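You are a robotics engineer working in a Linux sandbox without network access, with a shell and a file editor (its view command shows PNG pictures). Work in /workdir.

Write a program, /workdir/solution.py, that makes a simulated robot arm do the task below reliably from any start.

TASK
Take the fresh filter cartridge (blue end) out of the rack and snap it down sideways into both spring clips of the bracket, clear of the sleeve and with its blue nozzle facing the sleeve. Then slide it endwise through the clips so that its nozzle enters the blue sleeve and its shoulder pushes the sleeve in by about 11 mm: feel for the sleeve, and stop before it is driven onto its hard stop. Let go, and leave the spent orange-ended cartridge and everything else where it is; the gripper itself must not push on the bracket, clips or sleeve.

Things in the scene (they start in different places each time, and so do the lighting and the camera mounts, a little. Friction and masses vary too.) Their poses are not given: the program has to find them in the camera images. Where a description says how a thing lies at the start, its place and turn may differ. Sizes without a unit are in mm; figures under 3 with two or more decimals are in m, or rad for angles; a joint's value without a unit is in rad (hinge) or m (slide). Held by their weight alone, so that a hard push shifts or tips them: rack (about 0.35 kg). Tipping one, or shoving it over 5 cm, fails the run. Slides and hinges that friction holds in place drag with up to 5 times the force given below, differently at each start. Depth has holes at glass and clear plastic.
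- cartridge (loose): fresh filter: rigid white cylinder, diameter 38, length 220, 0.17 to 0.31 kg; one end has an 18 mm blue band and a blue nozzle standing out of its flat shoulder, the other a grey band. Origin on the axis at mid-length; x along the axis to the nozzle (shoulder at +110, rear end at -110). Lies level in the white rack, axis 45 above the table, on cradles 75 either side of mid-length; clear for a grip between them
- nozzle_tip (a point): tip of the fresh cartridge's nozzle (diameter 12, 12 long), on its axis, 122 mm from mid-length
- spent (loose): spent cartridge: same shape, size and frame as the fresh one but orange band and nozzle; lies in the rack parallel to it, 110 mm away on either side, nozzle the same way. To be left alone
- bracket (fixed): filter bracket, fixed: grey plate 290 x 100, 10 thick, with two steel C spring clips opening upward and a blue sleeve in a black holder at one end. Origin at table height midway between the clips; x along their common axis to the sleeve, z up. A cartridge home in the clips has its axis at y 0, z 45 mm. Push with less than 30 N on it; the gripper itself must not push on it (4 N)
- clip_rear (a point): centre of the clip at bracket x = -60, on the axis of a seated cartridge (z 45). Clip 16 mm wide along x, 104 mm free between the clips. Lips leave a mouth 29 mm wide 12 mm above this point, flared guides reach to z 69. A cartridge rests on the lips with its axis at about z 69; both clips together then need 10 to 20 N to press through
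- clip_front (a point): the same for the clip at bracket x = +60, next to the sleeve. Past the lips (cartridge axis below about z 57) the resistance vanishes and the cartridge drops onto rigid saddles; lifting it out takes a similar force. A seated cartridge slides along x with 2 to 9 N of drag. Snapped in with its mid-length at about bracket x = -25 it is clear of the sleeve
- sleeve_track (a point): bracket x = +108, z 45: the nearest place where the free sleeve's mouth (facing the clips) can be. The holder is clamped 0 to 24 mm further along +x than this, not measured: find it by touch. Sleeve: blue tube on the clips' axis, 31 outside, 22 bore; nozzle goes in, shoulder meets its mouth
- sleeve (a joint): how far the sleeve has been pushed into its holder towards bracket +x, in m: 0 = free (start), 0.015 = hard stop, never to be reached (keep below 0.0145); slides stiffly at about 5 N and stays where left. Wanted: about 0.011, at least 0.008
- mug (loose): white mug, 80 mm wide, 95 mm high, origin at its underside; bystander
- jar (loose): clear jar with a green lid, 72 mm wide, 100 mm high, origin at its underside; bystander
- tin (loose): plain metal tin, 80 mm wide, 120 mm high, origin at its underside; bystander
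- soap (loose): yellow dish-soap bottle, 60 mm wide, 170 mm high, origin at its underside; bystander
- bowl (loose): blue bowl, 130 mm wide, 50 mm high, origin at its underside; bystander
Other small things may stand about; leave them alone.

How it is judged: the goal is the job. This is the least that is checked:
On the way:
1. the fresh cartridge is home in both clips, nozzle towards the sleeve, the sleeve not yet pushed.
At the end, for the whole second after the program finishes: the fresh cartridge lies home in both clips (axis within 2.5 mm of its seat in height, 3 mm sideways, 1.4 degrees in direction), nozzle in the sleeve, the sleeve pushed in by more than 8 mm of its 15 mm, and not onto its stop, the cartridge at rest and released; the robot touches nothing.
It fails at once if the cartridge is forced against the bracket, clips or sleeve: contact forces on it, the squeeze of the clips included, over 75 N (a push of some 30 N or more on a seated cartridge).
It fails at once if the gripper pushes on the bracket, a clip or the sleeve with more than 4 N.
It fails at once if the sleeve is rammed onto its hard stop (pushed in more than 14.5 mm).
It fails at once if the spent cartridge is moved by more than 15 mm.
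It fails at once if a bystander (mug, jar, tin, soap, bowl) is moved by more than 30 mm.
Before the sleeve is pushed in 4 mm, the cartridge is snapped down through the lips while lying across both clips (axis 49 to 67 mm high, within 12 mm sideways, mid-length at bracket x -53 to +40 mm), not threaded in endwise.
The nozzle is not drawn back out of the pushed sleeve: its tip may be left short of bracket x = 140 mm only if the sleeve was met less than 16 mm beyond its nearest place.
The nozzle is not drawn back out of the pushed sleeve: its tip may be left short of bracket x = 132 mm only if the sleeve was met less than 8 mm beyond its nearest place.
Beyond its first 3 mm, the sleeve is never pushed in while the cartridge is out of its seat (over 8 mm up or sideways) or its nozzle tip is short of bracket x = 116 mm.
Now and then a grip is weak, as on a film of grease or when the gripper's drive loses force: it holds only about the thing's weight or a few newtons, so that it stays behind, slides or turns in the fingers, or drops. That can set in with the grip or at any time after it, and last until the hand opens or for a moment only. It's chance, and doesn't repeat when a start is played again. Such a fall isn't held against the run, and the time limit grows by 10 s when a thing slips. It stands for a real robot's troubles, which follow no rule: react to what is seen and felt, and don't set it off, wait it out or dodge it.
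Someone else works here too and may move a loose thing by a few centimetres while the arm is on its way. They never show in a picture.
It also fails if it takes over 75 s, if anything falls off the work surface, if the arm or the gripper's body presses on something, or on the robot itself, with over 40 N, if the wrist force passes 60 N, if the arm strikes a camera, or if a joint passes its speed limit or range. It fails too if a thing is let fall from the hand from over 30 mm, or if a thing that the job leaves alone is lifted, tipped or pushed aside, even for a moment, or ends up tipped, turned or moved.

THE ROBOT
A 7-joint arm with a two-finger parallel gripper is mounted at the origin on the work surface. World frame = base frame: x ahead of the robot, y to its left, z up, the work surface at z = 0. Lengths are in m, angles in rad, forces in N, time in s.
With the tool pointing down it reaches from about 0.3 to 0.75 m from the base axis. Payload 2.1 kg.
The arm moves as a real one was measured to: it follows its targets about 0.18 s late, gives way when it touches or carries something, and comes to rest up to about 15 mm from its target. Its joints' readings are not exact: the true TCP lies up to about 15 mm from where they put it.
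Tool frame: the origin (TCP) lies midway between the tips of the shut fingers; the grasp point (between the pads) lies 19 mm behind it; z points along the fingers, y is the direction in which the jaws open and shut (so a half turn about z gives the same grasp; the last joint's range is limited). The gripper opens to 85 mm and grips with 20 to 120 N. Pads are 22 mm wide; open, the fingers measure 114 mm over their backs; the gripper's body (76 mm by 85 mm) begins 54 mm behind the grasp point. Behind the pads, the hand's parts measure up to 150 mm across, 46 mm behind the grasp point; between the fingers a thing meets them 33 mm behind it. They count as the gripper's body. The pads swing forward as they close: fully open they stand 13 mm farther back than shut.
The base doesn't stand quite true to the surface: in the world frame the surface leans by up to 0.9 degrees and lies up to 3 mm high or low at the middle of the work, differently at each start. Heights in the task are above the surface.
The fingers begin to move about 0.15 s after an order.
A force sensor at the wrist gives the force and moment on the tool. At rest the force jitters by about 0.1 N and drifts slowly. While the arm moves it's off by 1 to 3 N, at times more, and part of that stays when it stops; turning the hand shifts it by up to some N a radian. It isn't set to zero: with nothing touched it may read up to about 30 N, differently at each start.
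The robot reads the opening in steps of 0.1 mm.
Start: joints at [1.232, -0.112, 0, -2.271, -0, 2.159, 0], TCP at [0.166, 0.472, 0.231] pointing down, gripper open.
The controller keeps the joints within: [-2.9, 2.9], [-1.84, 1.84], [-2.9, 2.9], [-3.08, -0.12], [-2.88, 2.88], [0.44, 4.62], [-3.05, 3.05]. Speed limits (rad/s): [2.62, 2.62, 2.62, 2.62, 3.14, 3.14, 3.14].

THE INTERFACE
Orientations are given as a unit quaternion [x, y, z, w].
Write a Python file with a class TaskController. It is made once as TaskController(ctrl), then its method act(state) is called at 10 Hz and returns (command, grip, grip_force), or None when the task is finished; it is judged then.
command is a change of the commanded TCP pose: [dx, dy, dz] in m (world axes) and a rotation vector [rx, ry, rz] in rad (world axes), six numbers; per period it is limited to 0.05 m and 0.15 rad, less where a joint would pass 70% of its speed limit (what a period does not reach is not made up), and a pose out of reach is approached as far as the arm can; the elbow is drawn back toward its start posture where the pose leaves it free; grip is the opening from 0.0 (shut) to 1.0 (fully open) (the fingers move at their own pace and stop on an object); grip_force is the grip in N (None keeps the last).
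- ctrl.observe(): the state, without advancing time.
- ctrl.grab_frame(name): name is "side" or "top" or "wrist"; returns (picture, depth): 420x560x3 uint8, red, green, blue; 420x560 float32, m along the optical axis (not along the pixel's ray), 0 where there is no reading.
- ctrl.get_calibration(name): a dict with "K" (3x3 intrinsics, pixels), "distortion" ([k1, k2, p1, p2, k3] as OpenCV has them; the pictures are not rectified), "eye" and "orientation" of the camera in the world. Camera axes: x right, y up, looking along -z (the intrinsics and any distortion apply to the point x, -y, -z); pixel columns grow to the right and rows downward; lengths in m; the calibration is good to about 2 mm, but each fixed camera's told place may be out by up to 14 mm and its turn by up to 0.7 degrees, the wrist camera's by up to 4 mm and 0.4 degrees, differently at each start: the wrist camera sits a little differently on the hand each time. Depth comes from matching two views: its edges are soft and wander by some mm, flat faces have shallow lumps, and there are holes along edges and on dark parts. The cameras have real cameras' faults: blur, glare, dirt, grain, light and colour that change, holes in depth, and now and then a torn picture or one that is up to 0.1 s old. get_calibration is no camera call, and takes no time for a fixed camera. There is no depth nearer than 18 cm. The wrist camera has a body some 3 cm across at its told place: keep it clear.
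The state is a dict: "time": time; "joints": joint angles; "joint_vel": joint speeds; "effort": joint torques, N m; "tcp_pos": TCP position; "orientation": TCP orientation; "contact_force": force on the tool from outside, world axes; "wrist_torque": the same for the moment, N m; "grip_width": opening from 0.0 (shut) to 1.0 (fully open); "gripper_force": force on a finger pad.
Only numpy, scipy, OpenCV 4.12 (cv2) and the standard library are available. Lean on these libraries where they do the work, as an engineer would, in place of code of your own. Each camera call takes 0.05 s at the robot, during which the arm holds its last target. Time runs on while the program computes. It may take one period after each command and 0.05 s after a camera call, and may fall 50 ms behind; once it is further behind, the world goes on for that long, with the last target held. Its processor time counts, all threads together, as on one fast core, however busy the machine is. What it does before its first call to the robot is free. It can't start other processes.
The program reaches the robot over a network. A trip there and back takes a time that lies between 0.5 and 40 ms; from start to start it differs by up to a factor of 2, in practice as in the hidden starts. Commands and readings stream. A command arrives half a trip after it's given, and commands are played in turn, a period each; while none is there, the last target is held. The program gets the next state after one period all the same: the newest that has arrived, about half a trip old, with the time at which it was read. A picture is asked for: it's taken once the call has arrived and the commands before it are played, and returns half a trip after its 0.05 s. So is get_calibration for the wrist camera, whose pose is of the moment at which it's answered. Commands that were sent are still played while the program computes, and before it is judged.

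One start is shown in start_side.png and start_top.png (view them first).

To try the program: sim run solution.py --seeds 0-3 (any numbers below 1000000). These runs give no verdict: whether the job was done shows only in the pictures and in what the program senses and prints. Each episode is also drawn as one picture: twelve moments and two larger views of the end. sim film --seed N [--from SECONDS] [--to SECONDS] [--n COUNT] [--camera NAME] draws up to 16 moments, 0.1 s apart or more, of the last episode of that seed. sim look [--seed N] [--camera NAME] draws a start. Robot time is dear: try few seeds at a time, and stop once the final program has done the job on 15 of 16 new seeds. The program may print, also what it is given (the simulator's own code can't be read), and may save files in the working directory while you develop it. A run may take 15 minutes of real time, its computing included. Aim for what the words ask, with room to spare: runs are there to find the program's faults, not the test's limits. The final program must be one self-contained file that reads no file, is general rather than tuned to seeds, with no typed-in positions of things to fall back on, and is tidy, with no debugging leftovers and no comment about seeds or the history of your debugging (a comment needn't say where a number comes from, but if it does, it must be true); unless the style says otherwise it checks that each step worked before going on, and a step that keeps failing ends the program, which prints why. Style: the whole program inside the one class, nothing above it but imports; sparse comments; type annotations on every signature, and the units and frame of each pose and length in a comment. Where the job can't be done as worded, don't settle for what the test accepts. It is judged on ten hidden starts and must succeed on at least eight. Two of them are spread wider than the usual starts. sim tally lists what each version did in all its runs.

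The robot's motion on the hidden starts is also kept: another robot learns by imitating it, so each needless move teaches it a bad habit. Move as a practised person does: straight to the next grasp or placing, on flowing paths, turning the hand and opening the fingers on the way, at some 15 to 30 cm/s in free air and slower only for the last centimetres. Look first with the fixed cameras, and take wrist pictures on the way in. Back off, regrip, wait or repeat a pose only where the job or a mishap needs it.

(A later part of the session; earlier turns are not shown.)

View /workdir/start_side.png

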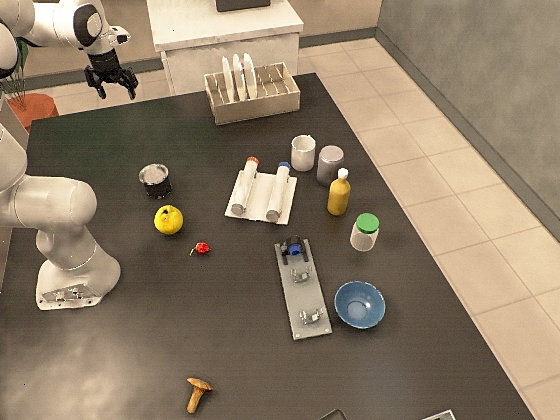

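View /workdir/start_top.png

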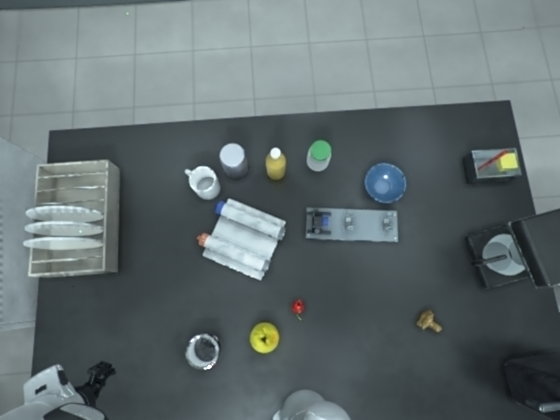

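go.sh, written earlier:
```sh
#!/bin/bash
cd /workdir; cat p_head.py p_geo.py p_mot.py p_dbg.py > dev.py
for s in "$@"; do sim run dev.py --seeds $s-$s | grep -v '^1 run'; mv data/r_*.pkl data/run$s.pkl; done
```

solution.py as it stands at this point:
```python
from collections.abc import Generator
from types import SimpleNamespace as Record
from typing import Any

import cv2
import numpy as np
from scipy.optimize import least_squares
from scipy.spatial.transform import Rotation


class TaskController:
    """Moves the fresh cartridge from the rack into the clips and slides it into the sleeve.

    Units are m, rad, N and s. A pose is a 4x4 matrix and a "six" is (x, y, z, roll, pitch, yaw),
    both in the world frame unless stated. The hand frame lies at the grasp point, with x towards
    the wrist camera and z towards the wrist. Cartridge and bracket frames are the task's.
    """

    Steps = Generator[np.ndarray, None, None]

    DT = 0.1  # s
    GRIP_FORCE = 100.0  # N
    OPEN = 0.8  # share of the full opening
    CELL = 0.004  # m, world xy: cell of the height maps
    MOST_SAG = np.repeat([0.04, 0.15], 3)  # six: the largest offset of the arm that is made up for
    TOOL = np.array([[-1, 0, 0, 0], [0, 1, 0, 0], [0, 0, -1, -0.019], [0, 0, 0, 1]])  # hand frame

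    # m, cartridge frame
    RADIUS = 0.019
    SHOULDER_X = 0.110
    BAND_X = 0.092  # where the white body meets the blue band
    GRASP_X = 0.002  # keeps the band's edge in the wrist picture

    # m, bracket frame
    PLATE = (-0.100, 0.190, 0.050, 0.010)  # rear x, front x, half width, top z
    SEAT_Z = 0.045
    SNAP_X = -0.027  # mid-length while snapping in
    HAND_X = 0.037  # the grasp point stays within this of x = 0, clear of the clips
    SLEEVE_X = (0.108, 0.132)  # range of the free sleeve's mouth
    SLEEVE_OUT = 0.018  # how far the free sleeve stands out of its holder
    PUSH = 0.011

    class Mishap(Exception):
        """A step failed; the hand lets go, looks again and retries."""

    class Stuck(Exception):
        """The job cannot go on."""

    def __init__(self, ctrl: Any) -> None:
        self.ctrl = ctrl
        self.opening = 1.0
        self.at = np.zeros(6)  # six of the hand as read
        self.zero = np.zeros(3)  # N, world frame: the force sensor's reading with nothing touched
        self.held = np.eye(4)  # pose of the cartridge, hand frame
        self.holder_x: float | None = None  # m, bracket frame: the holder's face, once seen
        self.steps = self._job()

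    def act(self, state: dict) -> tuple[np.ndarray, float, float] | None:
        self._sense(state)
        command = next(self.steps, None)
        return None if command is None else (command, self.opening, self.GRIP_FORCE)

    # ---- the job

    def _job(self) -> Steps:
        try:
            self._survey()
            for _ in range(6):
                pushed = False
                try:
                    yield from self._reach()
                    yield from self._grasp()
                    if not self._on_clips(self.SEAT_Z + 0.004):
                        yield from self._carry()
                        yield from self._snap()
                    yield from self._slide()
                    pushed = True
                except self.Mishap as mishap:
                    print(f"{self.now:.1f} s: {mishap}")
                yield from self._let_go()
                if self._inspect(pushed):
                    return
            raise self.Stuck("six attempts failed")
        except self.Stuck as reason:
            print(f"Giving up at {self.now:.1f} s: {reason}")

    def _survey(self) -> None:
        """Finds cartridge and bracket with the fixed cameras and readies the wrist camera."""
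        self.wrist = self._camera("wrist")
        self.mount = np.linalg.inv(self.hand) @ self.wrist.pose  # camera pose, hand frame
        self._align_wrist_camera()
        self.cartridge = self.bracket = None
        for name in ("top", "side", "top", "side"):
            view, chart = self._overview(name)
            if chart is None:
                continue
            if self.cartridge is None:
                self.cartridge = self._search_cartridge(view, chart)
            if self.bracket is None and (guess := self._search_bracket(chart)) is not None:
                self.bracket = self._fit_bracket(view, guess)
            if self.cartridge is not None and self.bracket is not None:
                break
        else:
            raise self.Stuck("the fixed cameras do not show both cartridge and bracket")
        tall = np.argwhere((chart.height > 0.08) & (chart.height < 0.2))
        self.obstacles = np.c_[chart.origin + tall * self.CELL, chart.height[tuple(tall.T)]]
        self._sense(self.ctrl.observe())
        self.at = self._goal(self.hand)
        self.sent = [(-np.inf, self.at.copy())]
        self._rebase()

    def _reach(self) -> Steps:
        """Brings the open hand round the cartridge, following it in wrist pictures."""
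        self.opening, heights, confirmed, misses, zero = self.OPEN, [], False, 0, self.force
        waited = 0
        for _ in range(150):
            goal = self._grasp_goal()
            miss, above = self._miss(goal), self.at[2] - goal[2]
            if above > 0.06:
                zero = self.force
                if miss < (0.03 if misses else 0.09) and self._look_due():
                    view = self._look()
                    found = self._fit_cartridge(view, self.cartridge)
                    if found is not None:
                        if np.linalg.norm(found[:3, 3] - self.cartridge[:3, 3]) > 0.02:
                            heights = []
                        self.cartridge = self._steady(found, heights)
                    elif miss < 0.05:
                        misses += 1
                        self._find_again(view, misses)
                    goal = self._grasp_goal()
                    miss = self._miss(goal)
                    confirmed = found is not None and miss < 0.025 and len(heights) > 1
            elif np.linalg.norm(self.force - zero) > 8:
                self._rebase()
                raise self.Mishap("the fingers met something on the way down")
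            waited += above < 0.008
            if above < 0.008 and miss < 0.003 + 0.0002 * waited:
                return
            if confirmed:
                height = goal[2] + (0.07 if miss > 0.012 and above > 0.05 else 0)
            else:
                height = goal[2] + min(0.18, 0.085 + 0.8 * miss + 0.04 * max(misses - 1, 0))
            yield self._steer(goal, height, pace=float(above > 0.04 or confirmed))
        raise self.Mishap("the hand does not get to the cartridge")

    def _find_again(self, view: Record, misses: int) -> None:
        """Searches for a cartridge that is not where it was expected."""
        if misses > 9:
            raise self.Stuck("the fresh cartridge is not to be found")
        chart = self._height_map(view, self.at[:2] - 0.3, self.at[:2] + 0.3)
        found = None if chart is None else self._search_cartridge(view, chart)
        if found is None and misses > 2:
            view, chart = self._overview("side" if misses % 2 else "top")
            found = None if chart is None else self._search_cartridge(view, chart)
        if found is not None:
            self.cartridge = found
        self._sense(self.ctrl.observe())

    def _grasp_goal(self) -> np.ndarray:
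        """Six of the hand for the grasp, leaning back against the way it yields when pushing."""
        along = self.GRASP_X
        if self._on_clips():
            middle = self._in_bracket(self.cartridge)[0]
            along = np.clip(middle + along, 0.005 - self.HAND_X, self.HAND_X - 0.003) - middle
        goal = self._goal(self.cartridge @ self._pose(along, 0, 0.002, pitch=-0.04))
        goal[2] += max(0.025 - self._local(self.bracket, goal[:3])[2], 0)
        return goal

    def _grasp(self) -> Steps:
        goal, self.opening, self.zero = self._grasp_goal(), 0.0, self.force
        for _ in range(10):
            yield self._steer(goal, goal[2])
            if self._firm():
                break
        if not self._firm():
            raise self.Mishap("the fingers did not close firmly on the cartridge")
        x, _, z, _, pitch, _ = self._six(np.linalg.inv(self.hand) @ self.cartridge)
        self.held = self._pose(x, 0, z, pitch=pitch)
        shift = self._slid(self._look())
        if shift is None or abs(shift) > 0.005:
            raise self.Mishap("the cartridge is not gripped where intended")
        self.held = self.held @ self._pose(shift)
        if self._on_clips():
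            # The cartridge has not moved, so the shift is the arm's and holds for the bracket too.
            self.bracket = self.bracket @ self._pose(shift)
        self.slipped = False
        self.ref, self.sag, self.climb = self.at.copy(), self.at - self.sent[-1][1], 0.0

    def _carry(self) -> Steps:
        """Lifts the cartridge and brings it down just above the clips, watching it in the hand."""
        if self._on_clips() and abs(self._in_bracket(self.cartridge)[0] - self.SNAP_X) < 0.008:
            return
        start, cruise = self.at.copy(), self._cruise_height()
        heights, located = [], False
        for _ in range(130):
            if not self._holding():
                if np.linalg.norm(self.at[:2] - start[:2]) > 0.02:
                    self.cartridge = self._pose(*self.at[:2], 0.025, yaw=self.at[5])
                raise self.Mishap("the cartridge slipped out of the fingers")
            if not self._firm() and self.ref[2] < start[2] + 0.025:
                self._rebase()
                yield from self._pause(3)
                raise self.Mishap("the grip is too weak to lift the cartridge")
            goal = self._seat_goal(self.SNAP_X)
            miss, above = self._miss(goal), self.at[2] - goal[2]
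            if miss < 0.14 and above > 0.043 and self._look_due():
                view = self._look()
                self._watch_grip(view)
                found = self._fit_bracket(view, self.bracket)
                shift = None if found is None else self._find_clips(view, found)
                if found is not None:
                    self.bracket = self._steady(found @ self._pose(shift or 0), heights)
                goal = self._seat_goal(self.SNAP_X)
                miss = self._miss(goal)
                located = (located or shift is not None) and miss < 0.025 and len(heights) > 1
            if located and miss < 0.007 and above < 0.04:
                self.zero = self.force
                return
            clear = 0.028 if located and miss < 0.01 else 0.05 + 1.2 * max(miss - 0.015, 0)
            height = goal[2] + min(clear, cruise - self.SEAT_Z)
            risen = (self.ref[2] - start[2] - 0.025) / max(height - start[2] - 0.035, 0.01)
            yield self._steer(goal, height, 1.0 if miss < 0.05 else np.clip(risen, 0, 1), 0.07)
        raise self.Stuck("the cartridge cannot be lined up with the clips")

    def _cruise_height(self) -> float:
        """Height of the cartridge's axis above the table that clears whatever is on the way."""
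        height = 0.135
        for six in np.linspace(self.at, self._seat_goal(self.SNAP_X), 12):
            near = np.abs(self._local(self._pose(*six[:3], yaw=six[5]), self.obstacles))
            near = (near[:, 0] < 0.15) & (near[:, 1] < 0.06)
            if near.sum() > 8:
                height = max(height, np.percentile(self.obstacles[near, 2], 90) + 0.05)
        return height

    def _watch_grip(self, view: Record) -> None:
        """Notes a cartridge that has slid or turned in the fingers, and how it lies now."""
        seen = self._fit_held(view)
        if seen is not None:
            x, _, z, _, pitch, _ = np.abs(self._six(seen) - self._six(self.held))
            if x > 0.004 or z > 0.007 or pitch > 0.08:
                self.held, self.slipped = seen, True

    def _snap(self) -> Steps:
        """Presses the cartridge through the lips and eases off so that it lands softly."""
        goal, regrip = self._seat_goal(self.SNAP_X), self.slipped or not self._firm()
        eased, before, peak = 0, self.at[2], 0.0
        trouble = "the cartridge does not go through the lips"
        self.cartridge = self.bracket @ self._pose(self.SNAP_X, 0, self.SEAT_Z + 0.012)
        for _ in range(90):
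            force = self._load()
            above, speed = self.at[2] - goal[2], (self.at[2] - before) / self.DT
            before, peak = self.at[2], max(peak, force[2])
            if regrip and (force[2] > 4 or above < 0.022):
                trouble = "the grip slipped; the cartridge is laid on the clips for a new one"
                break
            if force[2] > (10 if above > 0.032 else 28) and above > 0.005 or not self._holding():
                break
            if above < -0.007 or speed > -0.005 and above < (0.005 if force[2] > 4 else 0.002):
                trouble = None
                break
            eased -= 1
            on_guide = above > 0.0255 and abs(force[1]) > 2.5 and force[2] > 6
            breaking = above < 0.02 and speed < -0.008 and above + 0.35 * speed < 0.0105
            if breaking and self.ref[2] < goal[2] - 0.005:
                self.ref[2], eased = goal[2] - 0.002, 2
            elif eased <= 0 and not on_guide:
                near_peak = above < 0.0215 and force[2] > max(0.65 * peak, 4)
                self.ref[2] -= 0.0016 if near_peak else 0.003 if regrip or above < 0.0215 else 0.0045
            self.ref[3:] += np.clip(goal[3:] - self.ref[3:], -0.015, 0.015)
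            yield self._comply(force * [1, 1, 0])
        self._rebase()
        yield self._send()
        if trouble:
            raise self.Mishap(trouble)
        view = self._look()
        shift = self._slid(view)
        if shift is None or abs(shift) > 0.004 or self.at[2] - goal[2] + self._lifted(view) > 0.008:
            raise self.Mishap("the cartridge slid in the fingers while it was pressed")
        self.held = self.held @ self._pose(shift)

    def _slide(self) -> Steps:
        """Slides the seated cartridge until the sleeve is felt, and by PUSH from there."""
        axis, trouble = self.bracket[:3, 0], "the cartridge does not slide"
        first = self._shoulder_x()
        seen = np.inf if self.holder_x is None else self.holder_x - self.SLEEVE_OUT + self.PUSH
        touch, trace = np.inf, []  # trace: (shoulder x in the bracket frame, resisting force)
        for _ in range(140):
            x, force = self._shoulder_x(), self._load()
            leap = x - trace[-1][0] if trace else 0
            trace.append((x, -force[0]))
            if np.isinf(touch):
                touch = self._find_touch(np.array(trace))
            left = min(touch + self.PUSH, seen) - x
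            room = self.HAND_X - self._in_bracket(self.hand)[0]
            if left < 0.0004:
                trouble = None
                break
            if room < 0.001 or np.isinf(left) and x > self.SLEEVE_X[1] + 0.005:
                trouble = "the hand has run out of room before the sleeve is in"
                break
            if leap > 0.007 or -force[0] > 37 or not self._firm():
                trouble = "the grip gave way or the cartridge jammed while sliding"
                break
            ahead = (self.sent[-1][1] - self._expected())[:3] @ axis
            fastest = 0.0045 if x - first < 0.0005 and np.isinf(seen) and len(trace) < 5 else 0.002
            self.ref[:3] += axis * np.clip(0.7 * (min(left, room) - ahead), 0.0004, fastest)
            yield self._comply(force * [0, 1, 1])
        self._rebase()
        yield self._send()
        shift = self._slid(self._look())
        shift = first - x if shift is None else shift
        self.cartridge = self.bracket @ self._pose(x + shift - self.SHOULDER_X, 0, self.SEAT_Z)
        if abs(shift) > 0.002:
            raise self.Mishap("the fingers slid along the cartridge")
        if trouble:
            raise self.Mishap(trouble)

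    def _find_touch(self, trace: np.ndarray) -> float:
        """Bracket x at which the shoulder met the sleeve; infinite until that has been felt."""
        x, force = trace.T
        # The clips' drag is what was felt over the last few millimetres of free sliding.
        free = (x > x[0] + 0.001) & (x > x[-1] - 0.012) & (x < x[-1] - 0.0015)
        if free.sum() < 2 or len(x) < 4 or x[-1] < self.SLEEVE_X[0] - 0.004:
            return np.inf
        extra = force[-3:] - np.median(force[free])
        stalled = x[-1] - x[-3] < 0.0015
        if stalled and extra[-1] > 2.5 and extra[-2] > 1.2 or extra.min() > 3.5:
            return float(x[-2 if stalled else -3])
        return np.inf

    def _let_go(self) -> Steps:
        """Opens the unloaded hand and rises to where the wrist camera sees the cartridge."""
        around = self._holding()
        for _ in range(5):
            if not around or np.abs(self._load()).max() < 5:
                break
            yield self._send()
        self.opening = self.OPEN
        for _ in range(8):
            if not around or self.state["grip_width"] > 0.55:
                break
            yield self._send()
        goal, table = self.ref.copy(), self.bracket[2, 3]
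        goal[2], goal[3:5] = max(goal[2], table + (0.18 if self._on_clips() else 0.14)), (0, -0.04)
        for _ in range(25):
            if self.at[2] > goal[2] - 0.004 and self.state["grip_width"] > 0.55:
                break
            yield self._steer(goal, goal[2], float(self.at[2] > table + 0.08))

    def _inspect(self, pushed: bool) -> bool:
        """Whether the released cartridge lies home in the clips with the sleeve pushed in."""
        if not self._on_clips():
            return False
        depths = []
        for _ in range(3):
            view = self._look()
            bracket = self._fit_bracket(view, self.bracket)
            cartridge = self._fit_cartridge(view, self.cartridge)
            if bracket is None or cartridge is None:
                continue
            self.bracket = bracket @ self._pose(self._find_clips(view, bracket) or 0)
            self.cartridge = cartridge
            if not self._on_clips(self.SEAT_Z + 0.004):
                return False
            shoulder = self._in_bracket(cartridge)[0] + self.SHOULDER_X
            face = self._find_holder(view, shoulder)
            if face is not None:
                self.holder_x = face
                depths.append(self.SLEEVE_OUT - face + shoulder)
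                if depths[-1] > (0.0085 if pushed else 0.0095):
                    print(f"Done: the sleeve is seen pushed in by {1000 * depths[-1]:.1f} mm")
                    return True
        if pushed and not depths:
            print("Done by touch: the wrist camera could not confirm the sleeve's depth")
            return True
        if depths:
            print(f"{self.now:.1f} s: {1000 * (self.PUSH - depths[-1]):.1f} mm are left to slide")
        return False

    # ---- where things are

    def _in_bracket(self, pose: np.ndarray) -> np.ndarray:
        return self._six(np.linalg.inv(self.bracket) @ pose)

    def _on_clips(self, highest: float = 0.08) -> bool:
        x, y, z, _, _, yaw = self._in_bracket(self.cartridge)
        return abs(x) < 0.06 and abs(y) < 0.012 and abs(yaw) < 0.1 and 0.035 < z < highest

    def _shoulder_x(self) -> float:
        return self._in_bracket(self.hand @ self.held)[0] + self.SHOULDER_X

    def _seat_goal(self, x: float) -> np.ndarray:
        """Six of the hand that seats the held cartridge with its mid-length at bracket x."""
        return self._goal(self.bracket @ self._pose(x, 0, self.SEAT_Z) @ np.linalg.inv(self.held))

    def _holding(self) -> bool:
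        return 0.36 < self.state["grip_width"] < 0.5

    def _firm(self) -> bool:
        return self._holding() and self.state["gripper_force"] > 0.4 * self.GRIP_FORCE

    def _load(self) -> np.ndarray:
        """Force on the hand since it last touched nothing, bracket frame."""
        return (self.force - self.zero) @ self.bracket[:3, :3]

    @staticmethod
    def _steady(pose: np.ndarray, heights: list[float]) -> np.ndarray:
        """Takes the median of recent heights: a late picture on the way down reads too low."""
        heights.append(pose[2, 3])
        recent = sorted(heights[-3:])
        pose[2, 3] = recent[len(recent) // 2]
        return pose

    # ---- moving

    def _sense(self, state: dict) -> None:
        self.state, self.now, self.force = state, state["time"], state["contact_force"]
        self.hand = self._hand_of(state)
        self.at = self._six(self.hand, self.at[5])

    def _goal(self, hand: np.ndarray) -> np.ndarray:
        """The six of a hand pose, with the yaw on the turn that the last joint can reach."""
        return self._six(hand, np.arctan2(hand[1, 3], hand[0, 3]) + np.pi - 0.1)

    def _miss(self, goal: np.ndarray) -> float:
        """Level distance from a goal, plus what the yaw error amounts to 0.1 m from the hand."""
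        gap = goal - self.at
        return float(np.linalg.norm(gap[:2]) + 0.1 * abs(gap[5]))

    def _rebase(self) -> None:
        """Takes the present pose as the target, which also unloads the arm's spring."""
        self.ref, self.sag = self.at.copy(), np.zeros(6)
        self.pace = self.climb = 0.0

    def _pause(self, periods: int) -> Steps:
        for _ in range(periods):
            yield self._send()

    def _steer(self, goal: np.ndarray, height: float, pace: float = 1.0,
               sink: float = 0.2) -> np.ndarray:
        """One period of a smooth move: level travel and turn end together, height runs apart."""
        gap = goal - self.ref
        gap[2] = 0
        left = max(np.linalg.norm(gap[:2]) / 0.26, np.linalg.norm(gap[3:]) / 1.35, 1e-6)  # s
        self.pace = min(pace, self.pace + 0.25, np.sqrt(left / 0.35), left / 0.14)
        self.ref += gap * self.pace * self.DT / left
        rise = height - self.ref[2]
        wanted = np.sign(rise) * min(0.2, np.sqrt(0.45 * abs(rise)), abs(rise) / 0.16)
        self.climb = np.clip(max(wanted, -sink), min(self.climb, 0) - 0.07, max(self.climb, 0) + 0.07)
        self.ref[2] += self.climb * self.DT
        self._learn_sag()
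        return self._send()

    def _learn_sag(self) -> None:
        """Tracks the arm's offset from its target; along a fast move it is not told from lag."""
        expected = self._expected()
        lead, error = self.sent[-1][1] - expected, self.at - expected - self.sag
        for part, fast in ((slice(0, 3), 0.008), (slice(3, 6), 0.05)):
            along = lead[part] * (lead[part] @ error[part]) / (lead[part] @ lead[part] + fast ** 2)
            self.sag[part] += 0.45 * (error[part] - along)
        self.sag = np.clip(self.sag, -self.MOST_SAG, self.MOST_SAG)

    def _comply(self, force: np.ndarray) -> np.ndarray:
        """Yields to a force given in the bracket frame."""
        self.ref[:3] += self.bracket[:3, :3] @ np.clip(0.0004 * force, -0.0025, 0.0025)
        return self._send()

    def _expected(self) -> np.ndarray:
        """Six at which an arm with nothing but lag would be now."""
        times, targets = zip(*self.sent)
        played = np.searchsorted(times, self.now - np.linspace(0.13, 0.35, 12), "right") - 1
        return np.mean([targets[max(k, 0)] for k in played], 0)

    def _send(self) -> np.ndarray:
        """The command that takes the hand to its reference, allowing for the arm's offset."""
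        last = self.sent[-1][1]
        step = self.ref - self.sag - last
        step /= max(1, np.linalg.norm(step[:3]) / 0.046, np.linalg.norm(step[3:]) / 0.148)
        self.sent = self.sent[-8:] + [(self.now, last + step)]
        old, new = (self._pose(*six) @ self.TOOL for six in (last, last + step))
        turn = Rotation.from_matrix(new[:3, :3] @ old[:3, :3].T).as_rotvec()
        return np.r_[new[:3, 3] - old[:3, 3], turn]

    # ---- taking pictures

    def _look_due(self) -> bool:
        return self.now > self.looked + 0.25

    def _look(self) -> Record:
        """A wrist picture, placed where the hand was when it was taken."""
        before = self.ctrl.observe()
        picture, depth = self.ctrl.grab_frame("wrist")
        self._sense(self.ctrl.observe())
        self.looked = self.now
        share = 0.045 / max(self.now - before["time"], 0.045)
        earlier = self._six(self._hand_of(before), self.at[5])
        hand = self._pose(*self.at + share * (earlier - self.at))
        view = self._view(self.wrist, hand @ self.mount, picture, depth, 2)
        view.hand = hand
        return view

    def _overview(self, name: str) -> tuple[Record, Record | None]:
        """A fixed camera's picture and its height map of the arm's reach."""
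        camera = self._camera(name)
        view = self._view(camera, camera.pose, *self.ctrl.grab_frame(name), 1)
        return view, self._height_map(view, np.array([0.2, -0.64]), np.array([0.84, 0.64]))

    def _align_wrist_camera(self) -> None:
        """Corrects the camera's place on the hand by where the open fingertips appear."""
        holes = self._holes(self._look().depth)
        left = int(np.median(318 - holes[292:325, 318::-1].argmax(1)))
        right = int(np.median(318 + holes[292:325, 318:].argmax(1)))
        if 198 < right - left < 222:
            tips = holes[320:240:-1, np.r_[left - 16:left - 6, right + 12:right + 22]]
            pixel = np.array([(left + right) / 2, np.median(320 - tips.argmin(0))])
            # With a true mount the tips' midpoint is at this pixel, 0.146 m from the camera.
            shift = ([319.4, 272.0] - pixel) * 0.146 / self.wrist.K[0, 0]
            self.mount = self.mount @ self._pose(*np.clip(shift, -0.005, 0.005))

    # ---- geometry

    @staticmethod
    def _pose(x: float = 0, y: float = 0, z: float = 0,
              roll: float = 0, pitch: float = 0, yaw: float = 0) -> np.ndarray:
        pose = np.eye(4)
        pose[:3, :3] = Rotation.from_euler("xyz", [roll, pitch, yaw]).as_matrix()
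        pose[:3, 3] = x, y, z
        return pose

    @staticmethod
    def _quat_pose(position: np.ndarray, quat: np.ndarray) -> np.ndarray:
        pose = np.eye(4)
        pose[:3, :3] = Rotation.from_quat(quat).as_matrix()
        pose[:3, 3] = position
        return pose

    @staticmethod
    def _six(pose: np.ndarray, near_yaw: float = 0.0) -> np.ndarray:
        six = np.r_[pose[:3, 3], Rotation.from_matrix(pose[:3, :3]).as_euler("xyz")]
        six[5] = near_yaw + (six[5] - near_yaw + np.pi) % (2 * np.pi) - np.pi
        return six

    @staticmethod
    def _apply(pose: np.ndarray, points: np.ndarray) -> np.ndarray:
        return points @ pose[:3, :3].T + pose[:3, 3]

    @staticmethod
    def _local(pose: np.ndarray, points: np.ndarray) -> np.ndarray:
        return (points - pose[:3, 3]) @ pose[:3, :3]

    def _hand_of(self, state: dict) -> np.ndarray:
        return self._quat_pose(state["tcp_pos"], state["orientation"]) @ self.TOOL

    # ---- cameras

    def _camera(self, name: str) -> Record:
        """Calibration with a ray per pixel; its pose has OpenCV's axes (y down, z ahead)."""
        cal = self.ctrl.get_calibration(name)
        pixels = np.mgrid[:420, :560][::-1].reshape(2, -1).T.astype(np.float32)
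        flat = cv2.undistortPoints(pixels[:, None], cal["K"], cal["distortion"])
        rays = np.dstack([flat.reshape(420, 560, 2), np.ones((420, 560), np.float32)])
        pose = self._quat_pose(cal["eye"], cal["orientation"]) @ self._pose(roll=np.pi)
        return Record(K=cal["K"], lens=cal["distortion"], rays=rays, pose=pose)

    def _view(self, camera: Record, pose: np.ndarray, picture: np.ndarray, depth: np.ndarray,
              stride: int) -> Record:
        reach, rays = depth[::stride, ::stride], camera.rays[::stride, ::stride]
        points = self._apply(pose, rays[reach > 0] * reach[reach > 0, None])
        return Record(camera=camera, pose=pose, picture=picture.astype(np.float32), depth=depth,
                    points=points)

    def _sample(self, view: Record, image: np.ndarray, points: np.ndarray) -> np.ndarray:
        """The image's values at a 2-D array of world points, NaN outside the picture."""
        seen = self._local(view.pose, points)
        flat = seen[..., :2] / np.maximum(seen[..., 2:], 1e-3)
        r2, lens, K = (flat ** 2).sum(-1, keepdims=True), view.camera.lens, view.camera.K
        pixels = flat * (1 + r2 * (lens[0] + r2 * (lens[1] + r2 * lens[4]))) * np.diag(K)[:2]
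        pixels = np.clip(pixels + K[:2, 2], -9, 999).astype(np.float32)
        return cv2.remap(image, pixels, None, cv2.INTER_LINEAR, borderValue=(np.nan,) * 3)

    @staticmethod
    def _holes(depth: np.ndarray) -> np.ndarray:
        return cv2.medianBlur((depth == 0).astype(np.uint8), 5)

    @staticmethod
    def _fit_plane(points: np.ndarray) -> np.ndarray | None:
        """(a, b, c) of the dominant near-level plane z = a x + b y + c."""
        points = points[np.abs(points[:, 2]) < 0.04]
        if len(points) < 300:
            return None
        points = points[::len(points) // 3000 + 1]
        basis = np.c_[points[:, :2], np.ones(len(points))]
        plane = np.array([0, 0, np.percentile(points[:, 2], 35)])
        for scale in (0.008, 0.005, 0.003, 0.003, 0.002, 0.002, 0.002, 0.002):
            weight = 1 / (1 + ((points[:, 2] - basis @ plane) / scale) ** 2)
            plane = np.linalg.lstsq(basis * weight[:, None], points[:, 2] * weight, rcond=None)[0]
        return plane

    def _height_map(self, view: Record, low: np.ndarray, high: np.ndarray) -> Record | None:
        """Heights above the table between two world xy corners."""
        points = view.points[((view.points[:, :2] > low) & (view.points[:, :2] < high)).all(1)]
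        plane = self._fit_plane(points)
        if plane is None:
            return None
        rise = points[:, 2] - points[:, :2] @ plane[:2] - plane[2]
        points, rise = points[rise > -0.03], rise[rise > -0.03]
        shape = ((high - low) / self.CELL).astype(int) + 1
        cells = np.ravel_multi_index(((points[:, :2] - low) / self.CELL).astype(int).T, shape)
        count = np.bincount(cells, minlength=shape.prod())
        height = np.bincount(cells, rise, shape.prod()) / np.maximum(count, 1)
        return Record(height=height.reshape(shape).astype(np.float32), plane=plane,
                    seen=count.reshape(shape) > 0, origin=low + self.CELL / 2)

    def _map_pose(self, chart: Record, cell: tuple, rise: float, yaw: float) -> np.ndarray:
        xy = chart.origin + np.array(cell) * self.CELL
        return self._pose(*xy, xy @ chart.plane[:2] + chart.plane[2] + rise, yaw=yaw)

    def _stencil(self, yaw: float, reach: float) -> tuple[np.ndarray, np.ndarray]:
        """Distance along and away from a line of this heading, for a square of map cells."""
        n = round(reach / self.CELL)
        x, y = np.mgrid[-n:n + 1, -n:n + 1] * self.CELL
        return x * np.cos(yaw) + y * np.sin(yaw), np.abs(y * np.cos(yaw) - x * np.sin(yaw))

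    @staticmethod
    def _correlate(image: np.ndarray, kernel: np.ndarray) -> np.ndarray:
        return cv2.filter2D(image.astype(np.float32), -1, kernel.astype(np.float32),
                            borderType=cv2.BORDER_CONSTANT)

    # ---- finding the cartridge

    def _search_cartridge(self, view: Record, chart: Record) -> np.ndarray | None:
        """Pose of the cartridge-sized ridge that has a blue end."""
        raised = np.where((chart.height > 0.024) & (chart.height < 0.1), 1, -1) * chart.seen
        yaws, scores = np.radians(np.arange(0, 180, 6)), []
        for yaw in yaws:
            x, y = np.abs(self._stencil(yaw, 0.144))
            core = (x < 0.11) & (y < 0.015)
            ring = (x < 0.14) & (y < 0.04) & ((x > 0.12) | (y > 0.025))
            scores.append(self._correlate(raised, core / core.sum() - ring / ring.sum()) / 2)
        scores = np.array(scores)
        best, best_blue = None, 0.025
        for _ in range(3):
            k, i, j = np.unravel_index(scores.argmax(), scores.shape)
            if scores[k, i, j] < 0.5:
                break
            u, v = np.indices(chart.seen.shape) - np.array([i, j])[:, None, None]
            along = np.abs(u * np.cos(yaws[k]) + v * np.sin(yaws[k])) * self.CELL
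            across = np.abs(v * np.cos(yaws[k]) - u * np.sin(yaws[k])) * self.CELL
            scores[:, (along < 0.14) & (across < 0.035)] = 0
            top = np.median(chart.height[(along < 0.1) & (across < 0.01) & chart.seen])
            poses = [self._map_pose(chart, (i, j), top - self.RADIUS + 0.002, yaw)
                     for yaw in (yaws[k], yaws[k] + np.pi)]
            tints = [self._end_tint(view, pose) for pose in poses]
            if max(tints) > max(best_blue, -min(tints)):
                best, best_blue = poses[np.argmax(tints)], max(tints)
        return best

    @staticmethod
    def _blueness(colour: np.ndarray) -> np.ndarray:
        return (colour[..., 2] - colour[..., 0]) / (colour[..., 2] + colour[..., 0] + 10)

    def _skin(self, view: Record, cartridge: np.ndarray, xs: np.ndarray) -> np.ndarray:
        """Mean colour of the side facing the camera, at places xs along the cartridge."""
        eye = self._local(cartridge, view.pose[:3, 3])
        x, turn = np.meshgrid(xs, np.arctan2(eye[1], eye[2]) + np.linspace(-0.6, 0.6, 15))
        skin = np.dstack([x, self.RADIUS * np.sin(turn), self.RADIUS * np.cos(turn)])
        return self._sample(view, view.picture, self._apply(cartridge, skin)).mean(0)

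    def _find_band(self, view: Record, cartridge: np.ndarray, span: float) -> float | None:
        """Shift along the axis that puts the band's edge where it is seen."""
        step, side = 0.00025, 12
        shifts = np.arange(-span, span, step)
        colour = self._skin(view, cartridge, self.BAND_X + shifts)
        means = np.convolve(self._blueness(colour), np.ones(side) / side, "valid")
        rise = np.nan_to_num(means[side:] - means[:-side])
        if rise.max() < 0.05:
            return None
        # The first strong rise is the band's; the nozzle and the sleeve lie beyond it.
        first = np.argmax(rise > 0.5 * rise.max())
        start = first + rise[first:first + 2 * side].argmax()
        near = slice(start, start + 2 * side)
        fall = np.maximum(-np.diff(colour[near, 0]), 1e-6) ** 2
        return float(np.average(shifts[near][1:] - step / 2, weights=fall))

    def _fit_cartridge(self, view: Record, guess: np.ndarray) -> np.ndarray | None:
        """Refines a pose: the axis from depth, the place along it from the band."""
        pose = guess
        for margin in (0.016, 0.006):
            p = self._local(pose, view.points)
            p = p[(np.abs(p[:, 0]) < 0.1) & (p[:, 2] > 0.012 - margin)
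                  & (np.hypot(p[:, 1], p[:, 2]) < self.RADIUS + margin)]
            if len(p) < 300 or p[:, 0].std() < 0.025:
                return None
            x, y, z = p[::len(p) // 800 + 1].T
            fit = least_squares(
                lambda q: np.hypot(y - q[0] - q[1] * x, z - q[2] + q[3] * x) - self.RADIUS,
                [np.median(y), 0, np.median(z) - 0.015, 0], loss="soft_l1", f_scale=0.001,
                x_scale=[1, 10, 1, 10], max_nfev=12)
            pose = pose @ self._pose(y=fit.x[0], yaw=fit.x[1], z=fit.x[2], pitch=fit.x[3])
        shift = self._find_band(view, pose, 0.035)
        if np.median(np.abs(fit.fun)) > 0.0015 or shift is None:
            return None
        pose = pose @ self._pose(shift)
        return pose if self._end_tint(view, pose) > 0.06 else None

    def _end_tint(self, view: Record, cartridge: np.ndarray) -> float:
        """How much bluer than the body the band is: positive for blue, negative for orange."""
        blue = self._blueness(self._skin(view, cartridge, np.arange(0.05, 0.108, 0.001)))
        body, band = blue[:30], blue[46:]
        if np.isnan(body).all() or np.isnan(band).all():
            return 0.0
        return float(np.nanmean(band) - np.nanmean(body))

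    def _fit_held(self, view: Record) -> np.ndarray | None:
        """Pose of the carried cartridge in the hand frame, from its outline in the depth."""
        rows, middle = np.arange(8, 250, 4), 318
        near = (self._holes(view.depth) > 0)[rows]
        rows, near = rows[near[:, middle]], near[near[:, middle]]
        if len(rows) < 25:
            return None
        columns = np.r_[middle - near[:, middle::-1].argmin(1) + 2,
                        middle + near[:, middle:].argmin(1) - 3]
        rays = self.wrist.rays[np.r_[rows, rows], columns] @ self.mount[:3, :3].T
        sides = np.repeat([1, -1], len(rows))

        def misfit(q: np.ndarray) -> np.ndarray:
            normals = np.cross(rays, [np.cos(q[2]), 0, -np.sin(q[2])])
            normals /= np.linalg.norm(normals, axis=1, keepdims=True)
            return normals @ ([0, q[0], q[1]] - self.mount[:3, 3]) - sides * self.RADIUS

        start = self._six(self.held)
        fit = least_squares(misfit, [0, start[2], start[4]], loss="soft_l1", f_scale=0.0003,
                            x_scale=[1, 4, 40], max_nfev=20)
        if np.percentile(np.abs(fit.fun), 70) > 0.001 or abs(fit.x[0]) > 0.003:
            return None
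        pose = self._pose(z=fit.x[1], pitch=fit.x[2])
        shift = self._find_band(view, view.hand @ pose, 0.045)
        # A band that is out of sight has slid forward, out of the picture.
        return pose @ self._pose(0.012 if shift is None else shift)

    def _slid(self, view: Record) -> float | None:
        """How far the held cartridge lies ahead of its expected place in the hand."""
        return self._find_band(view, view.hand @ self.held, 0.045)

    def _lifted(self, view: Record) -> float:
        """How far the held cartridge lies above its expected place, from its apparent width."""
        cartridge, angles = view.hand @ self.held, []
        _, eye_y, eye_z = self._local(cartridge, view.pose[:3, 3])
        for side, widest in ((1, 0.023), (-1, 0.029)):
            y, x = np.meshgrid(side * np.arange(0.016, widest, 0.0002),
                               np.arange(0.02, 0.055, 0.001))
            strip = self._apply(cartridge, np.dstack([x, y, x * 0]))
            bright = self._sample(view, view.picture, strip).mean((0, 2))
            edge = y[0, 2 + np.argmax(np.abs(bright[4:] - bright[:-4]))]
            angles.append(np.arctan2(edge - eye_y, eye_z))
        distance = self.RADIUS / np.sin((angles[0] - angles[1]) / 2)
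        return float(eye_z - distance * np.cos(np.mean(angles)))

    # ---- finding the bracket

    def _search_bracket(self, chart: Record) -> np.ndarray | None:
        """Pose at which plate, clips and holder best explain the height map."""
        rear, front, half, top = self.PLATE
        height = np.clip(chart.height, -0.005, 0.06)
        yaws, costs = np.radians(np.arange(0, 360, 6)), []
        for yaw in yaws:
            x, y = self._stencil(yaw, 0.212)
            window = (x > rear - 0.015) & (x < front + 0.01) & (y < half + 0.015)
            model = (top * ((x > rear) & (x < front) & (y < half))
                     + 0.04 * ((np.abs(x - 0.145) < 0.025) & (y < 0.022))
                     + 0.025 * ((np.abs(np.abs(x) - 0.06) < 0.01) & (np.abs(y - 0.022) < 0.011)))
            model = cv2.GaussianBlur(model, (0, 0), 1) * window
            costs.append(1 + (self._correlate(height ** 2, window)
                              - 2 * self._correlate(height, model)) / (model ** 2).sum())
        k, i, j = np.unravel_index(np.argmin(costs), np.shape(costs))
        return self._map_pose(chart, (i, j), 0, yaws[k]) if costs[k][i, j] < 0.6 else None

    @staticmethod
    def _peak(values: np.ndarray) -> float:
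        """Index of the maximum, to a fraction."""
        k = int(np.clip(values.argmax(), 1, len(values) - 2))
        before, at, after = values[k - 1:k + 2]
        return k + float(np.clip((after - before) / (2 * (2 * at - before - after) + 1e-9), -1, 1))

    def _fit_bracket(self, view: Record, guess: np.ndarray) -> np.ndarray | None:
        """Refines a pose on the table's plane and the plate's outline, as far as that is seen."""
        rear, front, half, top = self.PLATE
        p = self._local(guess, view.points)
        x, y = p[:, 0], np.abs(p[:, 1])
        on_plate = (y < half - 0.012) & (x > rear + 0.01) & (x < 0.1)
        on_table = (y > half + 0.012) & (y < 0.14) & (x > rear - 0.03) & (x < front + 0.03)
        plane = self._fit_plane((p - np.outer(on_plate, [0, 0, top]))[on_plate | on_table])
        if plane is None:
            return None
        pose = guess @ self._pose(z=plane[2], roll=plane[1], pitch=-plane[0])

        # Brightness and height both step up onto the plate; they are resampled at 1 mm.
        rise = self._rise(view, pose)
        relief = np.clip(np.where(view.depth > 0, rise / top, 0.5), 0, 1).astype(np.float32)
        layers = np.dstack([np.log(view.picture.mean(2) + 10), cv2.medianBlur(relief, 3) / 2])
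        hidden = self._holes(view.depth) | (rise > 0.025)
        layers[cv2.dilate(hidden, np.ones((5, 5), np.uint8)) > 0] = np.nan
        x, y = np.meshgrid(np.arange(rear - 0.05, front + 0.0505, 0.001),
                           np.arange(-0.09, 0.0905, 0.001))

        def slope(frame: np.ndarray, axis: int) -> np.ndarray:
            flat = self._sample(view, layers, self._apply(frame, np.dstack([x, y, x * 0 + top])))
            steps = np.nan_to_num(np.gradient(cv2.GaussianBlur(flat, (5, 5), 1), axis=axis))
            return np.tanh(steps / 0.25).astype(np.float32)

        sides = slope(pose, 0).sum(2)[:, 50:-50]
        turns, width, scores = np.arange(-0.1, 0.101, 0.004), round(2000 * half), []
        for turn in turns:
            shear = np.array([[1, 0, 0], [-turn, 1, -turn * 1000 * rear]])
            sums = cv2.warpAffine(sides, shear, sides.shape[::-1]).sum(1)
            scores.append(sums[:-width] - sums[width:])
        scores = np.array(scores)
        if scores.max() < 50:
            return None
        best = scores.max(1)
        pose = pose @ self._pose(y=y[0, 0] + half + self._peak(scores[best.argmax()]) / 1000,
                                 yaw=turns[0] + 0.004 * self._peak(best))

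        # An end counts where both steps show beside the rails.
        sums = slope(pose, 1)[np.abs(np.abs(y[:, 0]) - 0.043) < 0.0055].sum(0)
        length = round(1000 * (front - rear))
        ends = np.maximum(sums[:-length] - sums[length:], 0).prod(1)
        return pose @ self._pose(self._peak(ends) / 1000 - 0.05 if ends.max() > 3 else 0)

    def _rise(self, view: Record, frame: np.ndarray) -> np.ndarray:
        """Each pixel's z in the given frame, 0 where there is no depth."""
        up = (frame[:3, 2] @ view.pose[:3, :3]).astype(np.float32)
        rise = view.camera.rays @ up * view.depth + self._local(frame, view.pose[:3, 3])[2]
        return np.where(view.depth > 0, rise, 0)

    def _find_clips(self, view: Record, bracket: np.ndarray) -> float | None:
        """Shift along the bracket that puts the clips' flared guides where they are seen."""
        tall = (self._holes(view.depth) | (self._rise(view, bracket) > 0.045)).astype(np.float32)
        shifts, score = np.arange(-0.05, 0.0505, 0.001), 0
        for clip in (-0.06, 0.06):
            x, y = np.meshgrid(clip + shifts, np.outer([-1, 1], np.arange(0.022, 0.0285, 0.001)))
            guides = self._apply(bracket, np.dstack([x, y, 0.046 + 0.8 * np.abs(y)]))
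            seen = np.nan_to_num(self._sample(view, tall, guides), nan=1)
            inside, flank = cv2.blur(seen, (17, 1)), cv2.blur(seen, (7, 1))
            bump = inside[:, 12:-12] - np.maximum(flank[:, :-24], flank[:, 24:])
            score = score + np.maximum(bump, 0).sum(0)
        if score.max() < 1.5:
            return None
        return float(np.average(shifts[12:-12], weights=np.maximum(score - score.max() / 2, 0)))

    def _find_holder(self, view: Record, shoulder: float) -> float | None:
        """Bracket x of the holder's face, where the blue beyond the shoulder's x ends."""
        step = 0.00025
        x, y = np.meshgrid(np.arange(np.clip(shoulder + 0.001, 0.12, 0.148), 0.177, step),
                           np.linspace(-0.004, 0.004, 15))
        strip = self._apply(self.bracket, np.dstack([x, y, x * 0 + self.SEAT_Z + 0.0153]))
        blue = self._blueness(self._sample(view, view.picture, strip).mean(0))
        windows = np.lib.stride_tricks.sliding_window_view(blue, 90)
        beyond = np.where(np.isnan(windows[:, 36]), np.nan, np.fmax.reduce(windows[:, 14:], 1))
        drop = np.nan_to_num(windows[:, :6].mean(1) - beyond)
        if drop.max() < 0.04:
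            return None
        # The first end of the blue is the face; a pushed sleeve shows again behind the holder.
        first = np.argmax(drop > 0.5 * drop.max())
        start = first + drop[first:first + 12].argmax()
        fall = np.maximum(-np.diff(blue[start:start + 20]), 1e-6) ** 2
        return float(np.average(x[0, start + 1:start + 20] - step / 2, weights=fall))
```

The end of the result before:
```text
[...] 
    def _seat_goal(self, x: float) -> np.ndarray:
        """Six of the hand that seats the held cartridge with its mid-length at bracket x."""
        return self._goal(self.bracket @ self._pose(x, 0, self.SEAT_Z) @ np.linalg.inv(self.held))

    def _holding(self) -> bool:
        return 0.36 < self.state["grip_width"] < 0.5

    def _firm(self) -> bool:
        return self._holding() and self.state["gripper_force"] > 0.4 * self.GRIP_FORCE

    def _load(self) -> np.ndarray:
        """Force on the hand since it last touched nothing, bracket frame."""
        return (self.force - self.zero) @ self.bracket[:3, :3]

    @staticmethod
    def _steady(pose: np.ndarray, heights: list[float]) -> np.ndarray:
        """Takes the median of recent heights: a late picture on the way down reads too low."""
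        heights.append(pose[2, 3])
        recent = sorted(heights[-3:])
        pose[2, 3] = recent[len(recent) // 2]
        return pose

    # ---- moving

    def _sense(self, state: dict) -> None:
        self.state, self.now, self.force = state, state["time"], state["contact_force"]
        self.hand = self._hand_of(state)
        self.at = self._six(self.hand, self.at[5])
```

```bash
cd /workdir; python3 - <<'E'
def rep(a,b):
    global s
    assert a in s,a
    s=s.replace(a,b)
s=open('p_geo.py').read()
rep("rise.max() < 0.05","rise.max() < 0.04");rep("pose) > 0.06 else","pose) > 0.05 else")
rep('''        near = (self._holes(view.depth) > 0)[rows]''','''        near = (self._holes(view.depth) > 0)[rows]  # too near the camera to have depth''')
rep("# A band that is out of sight has slid forward, out of the picture.","# A band that is not seen is taken to have slid forward, just out of the picture.")
rep('''        """Refines a pose: the axis''','''        """Refines a pose: the axis''')
rep('''"""Calibration with a ray per pixel; its pose has OpenCV's axes (y down, z ahead)."""''','''"""Calibration with a ray per pixel; rays and pose use OpenCV's axes (y down, z ahead)."""''')
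rep('''              stride: int) -> Record:
''','''              stride: int) -> Record:
        """A picture with its camera's pose and its depth as world points."""
''')
rep('''        """Pose at which plate, clips and holder best explain the height map."""
''','''        """Pose at which plate, holder and clips (bracket frame) best explain the height map."""
''')
rep("How far the held cartridge lies ahead of its expected place in the hand.","How far the held cartridge lies ahead of its expected place, along its axis.")
open('p_geo.py','w').write(s)
s=open('p_mot.py').read()
a=s.index("        self.opening = 1.0");b=s.index("        self.steps = self._job()")
s=s[:a]+'''        self.opening = 1.0
        self.at = np.zeros(6)  # six of the hand as read
        self.ref = np.zeros(6)  # six at which the hand is wanted
        self.sag = np.zeros(6)  # six by which the arm falls short of or beyond its target
        self.sent: list[tuple[float, np.ndarray]] = []  # recent times and target sixes
        self.pace = 0.0  # share of the full level speed
        self.climb = 0.0  # m/s along world z
        self.zero = np.zeros(3)  # N, world frame: the force sensor's reading with nothing touched
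        self.cartridge: np.ndarray | None = None  # pose, world frame, while not in the hand
        self.bracket: np.ndarray | None = None  # pose, world frame
        self.obstacles = np.zeros((0, 3))  # m: world x, y and height above the table
        self.mount = np.eye(4)  # pose of the wrist camera, hand frame
        self.held = np.eye(4)  # pose of the gripped cartridge, hand frame
        self.slipped = False
        self.holder_x: float | None = None  # m, bracket frame: the holder's face, once seen
'''+s[b:]
rep("  # camera pose, hand frame","");rep("        self.cartridge = self.bracket = None\n","")
rep('''        self.opening, heights, confirmed, misses, zero = self.OPEN, [], False, 0, self.force
        waited = 0
''','''        self.opening, zero = self.OPEN, self.force
        heights, confirmed, misses, waited = [], False, 0, 0
''')
rep('''            if above > 0.06:
''','''            if above > 0.06:  # any lower, the cartridge is too near the camera to have depth
''')
rep('''    def _grasp(self) -> Steps:
''','''    def _grasp(self) -> Steps:
        """Closes the hand and measures where the cartridge lies in it."""
''')
rep('''            force = self._load()
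            above,''','''            force = self._load()
            # m over the seat: the cartridge meets the lips at 0.024 and breaks through near 0.015.
            above,''')
rep('''                near_peak = above < 0.0215 and force[2] > max(0.65 * peak, 4)
                self.ref[2] -= 0.0016 if near_peak else 0.003 if regrip or above < 0.0215 else 0.0045
''','''                in_lips = above < 0.0215
                near_peak = in_lips and force[2] > max(0.65 * peak, 4)
                self.ref[2] -= 0.0016 if near_peak else 0.003 if in_lips or regrip else 0.0045
''')
rep('''        first = self._shoulder_x()
''','''        first = self._shoulder_x()  # like seen, touch and x: m, the shoulder's x, bracket frame
''')
rep("touch, trace = np.inf, []  # trace: (shoulder x in the bracket frame, resisting force)","touch, trace = np.inf, []")
rep('''        """Bracket x at which the shoulder met the sleeve; infinite until that has been felt."""''','''        """From rows of (bracket x, resisting force), the x of the sleeve; infinite until felt."""''')
rep('''            ahead = (self.sent''','''            # What is commanded but not yet travelled counts, or the soft arm would overshoot.
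            ahead = (self.sent''')
rep('''    def _shoulder_x(self) -> float:
''','''    def _shoulder_x(self) -> float:
        """Bracket x of the held cartridge's shoulder."""
''')
rep('''    def _in_bracket(self, pose: np.ndarray) -> np.ndarray:
''','''    def _in_bracket(self, pose: np.ndarray) -> np.ndarray:
        """The six of a world pose in the bracket frame."""
''')
rep('''= 0.08) -> bool:
''','''= 0.08) -> bool:
        """Whether the cartridge lies along the clips with its axis below this bracket z."""
''')
open('p_mot.py','w').write(s)
E
./go.sh; awk 'length>100' solution.py; sim run solution.py --seeds 100-105
```

```text
        self.climb = np.clip(max(wanted, -sink), min(self.climb, 0) - 0.07, max(self.climb, 0) + 0.07)
seed 100: ran (18.07 s, 0.62 s of it while the program computed)
  peaks (forces smoothed over 0.04 s; joint_speed as a share of its limit): {'wrist_N': 15.23, 'joint_speed': 0.28}
  printed:
    Done: the sleeve is seen pushed in by 10.6 mm
seed 101: ran (18.91 s, 0.78 s of it while the program computed)
  peaks (forces smoothed over 0.04 s; joint_speed as a share of its limit): {'wrist_N': 14.8, 'joint_speed': 0.29}
  printed:
    Done: the sleeve is seen pushed in by 9.4 mm
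seed 102: ran (20.59 s, 0.63 s of it while the program computed)
  peaks (forces smoothed over 0.04 s; joint_speed as a share of its limit): {'wrist_N': 15.81, 'joint_speed': 0.28}
  printed:
    Done: the sleeve is seen pushed in by 10.6 mm
seed 103: ran (19.23 s, 0.28 s of it while the program computed)
  peaks (forces smoothed over 0.04 s; joint_speed as a share of its limit): {'wrist_N': 15.21, 'joint_speed': 0.32}
  printed:
    Done: the sleeve is seen pushed in by 10.0 mm
seed 104: ran (18.62 s, 0.47 s of it while the program computed)
  peaks (forces smoothed over 0.04 s; joint_speed as a share of its limit): {'wrist_N': 14.42, 'joint_speed': 0.22}
  printed:
    Done: the sleeve is seen pushed in by 10.9 mm
seed 105: ran (21.33 s, 1.0 s of it while the program computed)
  peaks (forces smoothed over 0.04 s; joint_speed as a share of its limit): {'wrist_N': 16.39, 'joint_speed': 0.27}
  printed:
    Done: the sleeve is seen pushed in by 10.4 mm
seed 100 drawn, picture: /workdir/pics/film_38_100.png
seed 101 drawn, picture: /workdir/pics/film_38_101.png
seed 102 drawn, picture: /workdir/pics/film_38_102.png
seed 103 drawn, picture: /workdir/pics/film_38_103.png
seed 104 drawn, picture: /workdir/pics/film_38_104.png
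seed 105 drawn, picture: /workdir/pics/film_38_105.png
6 run
```

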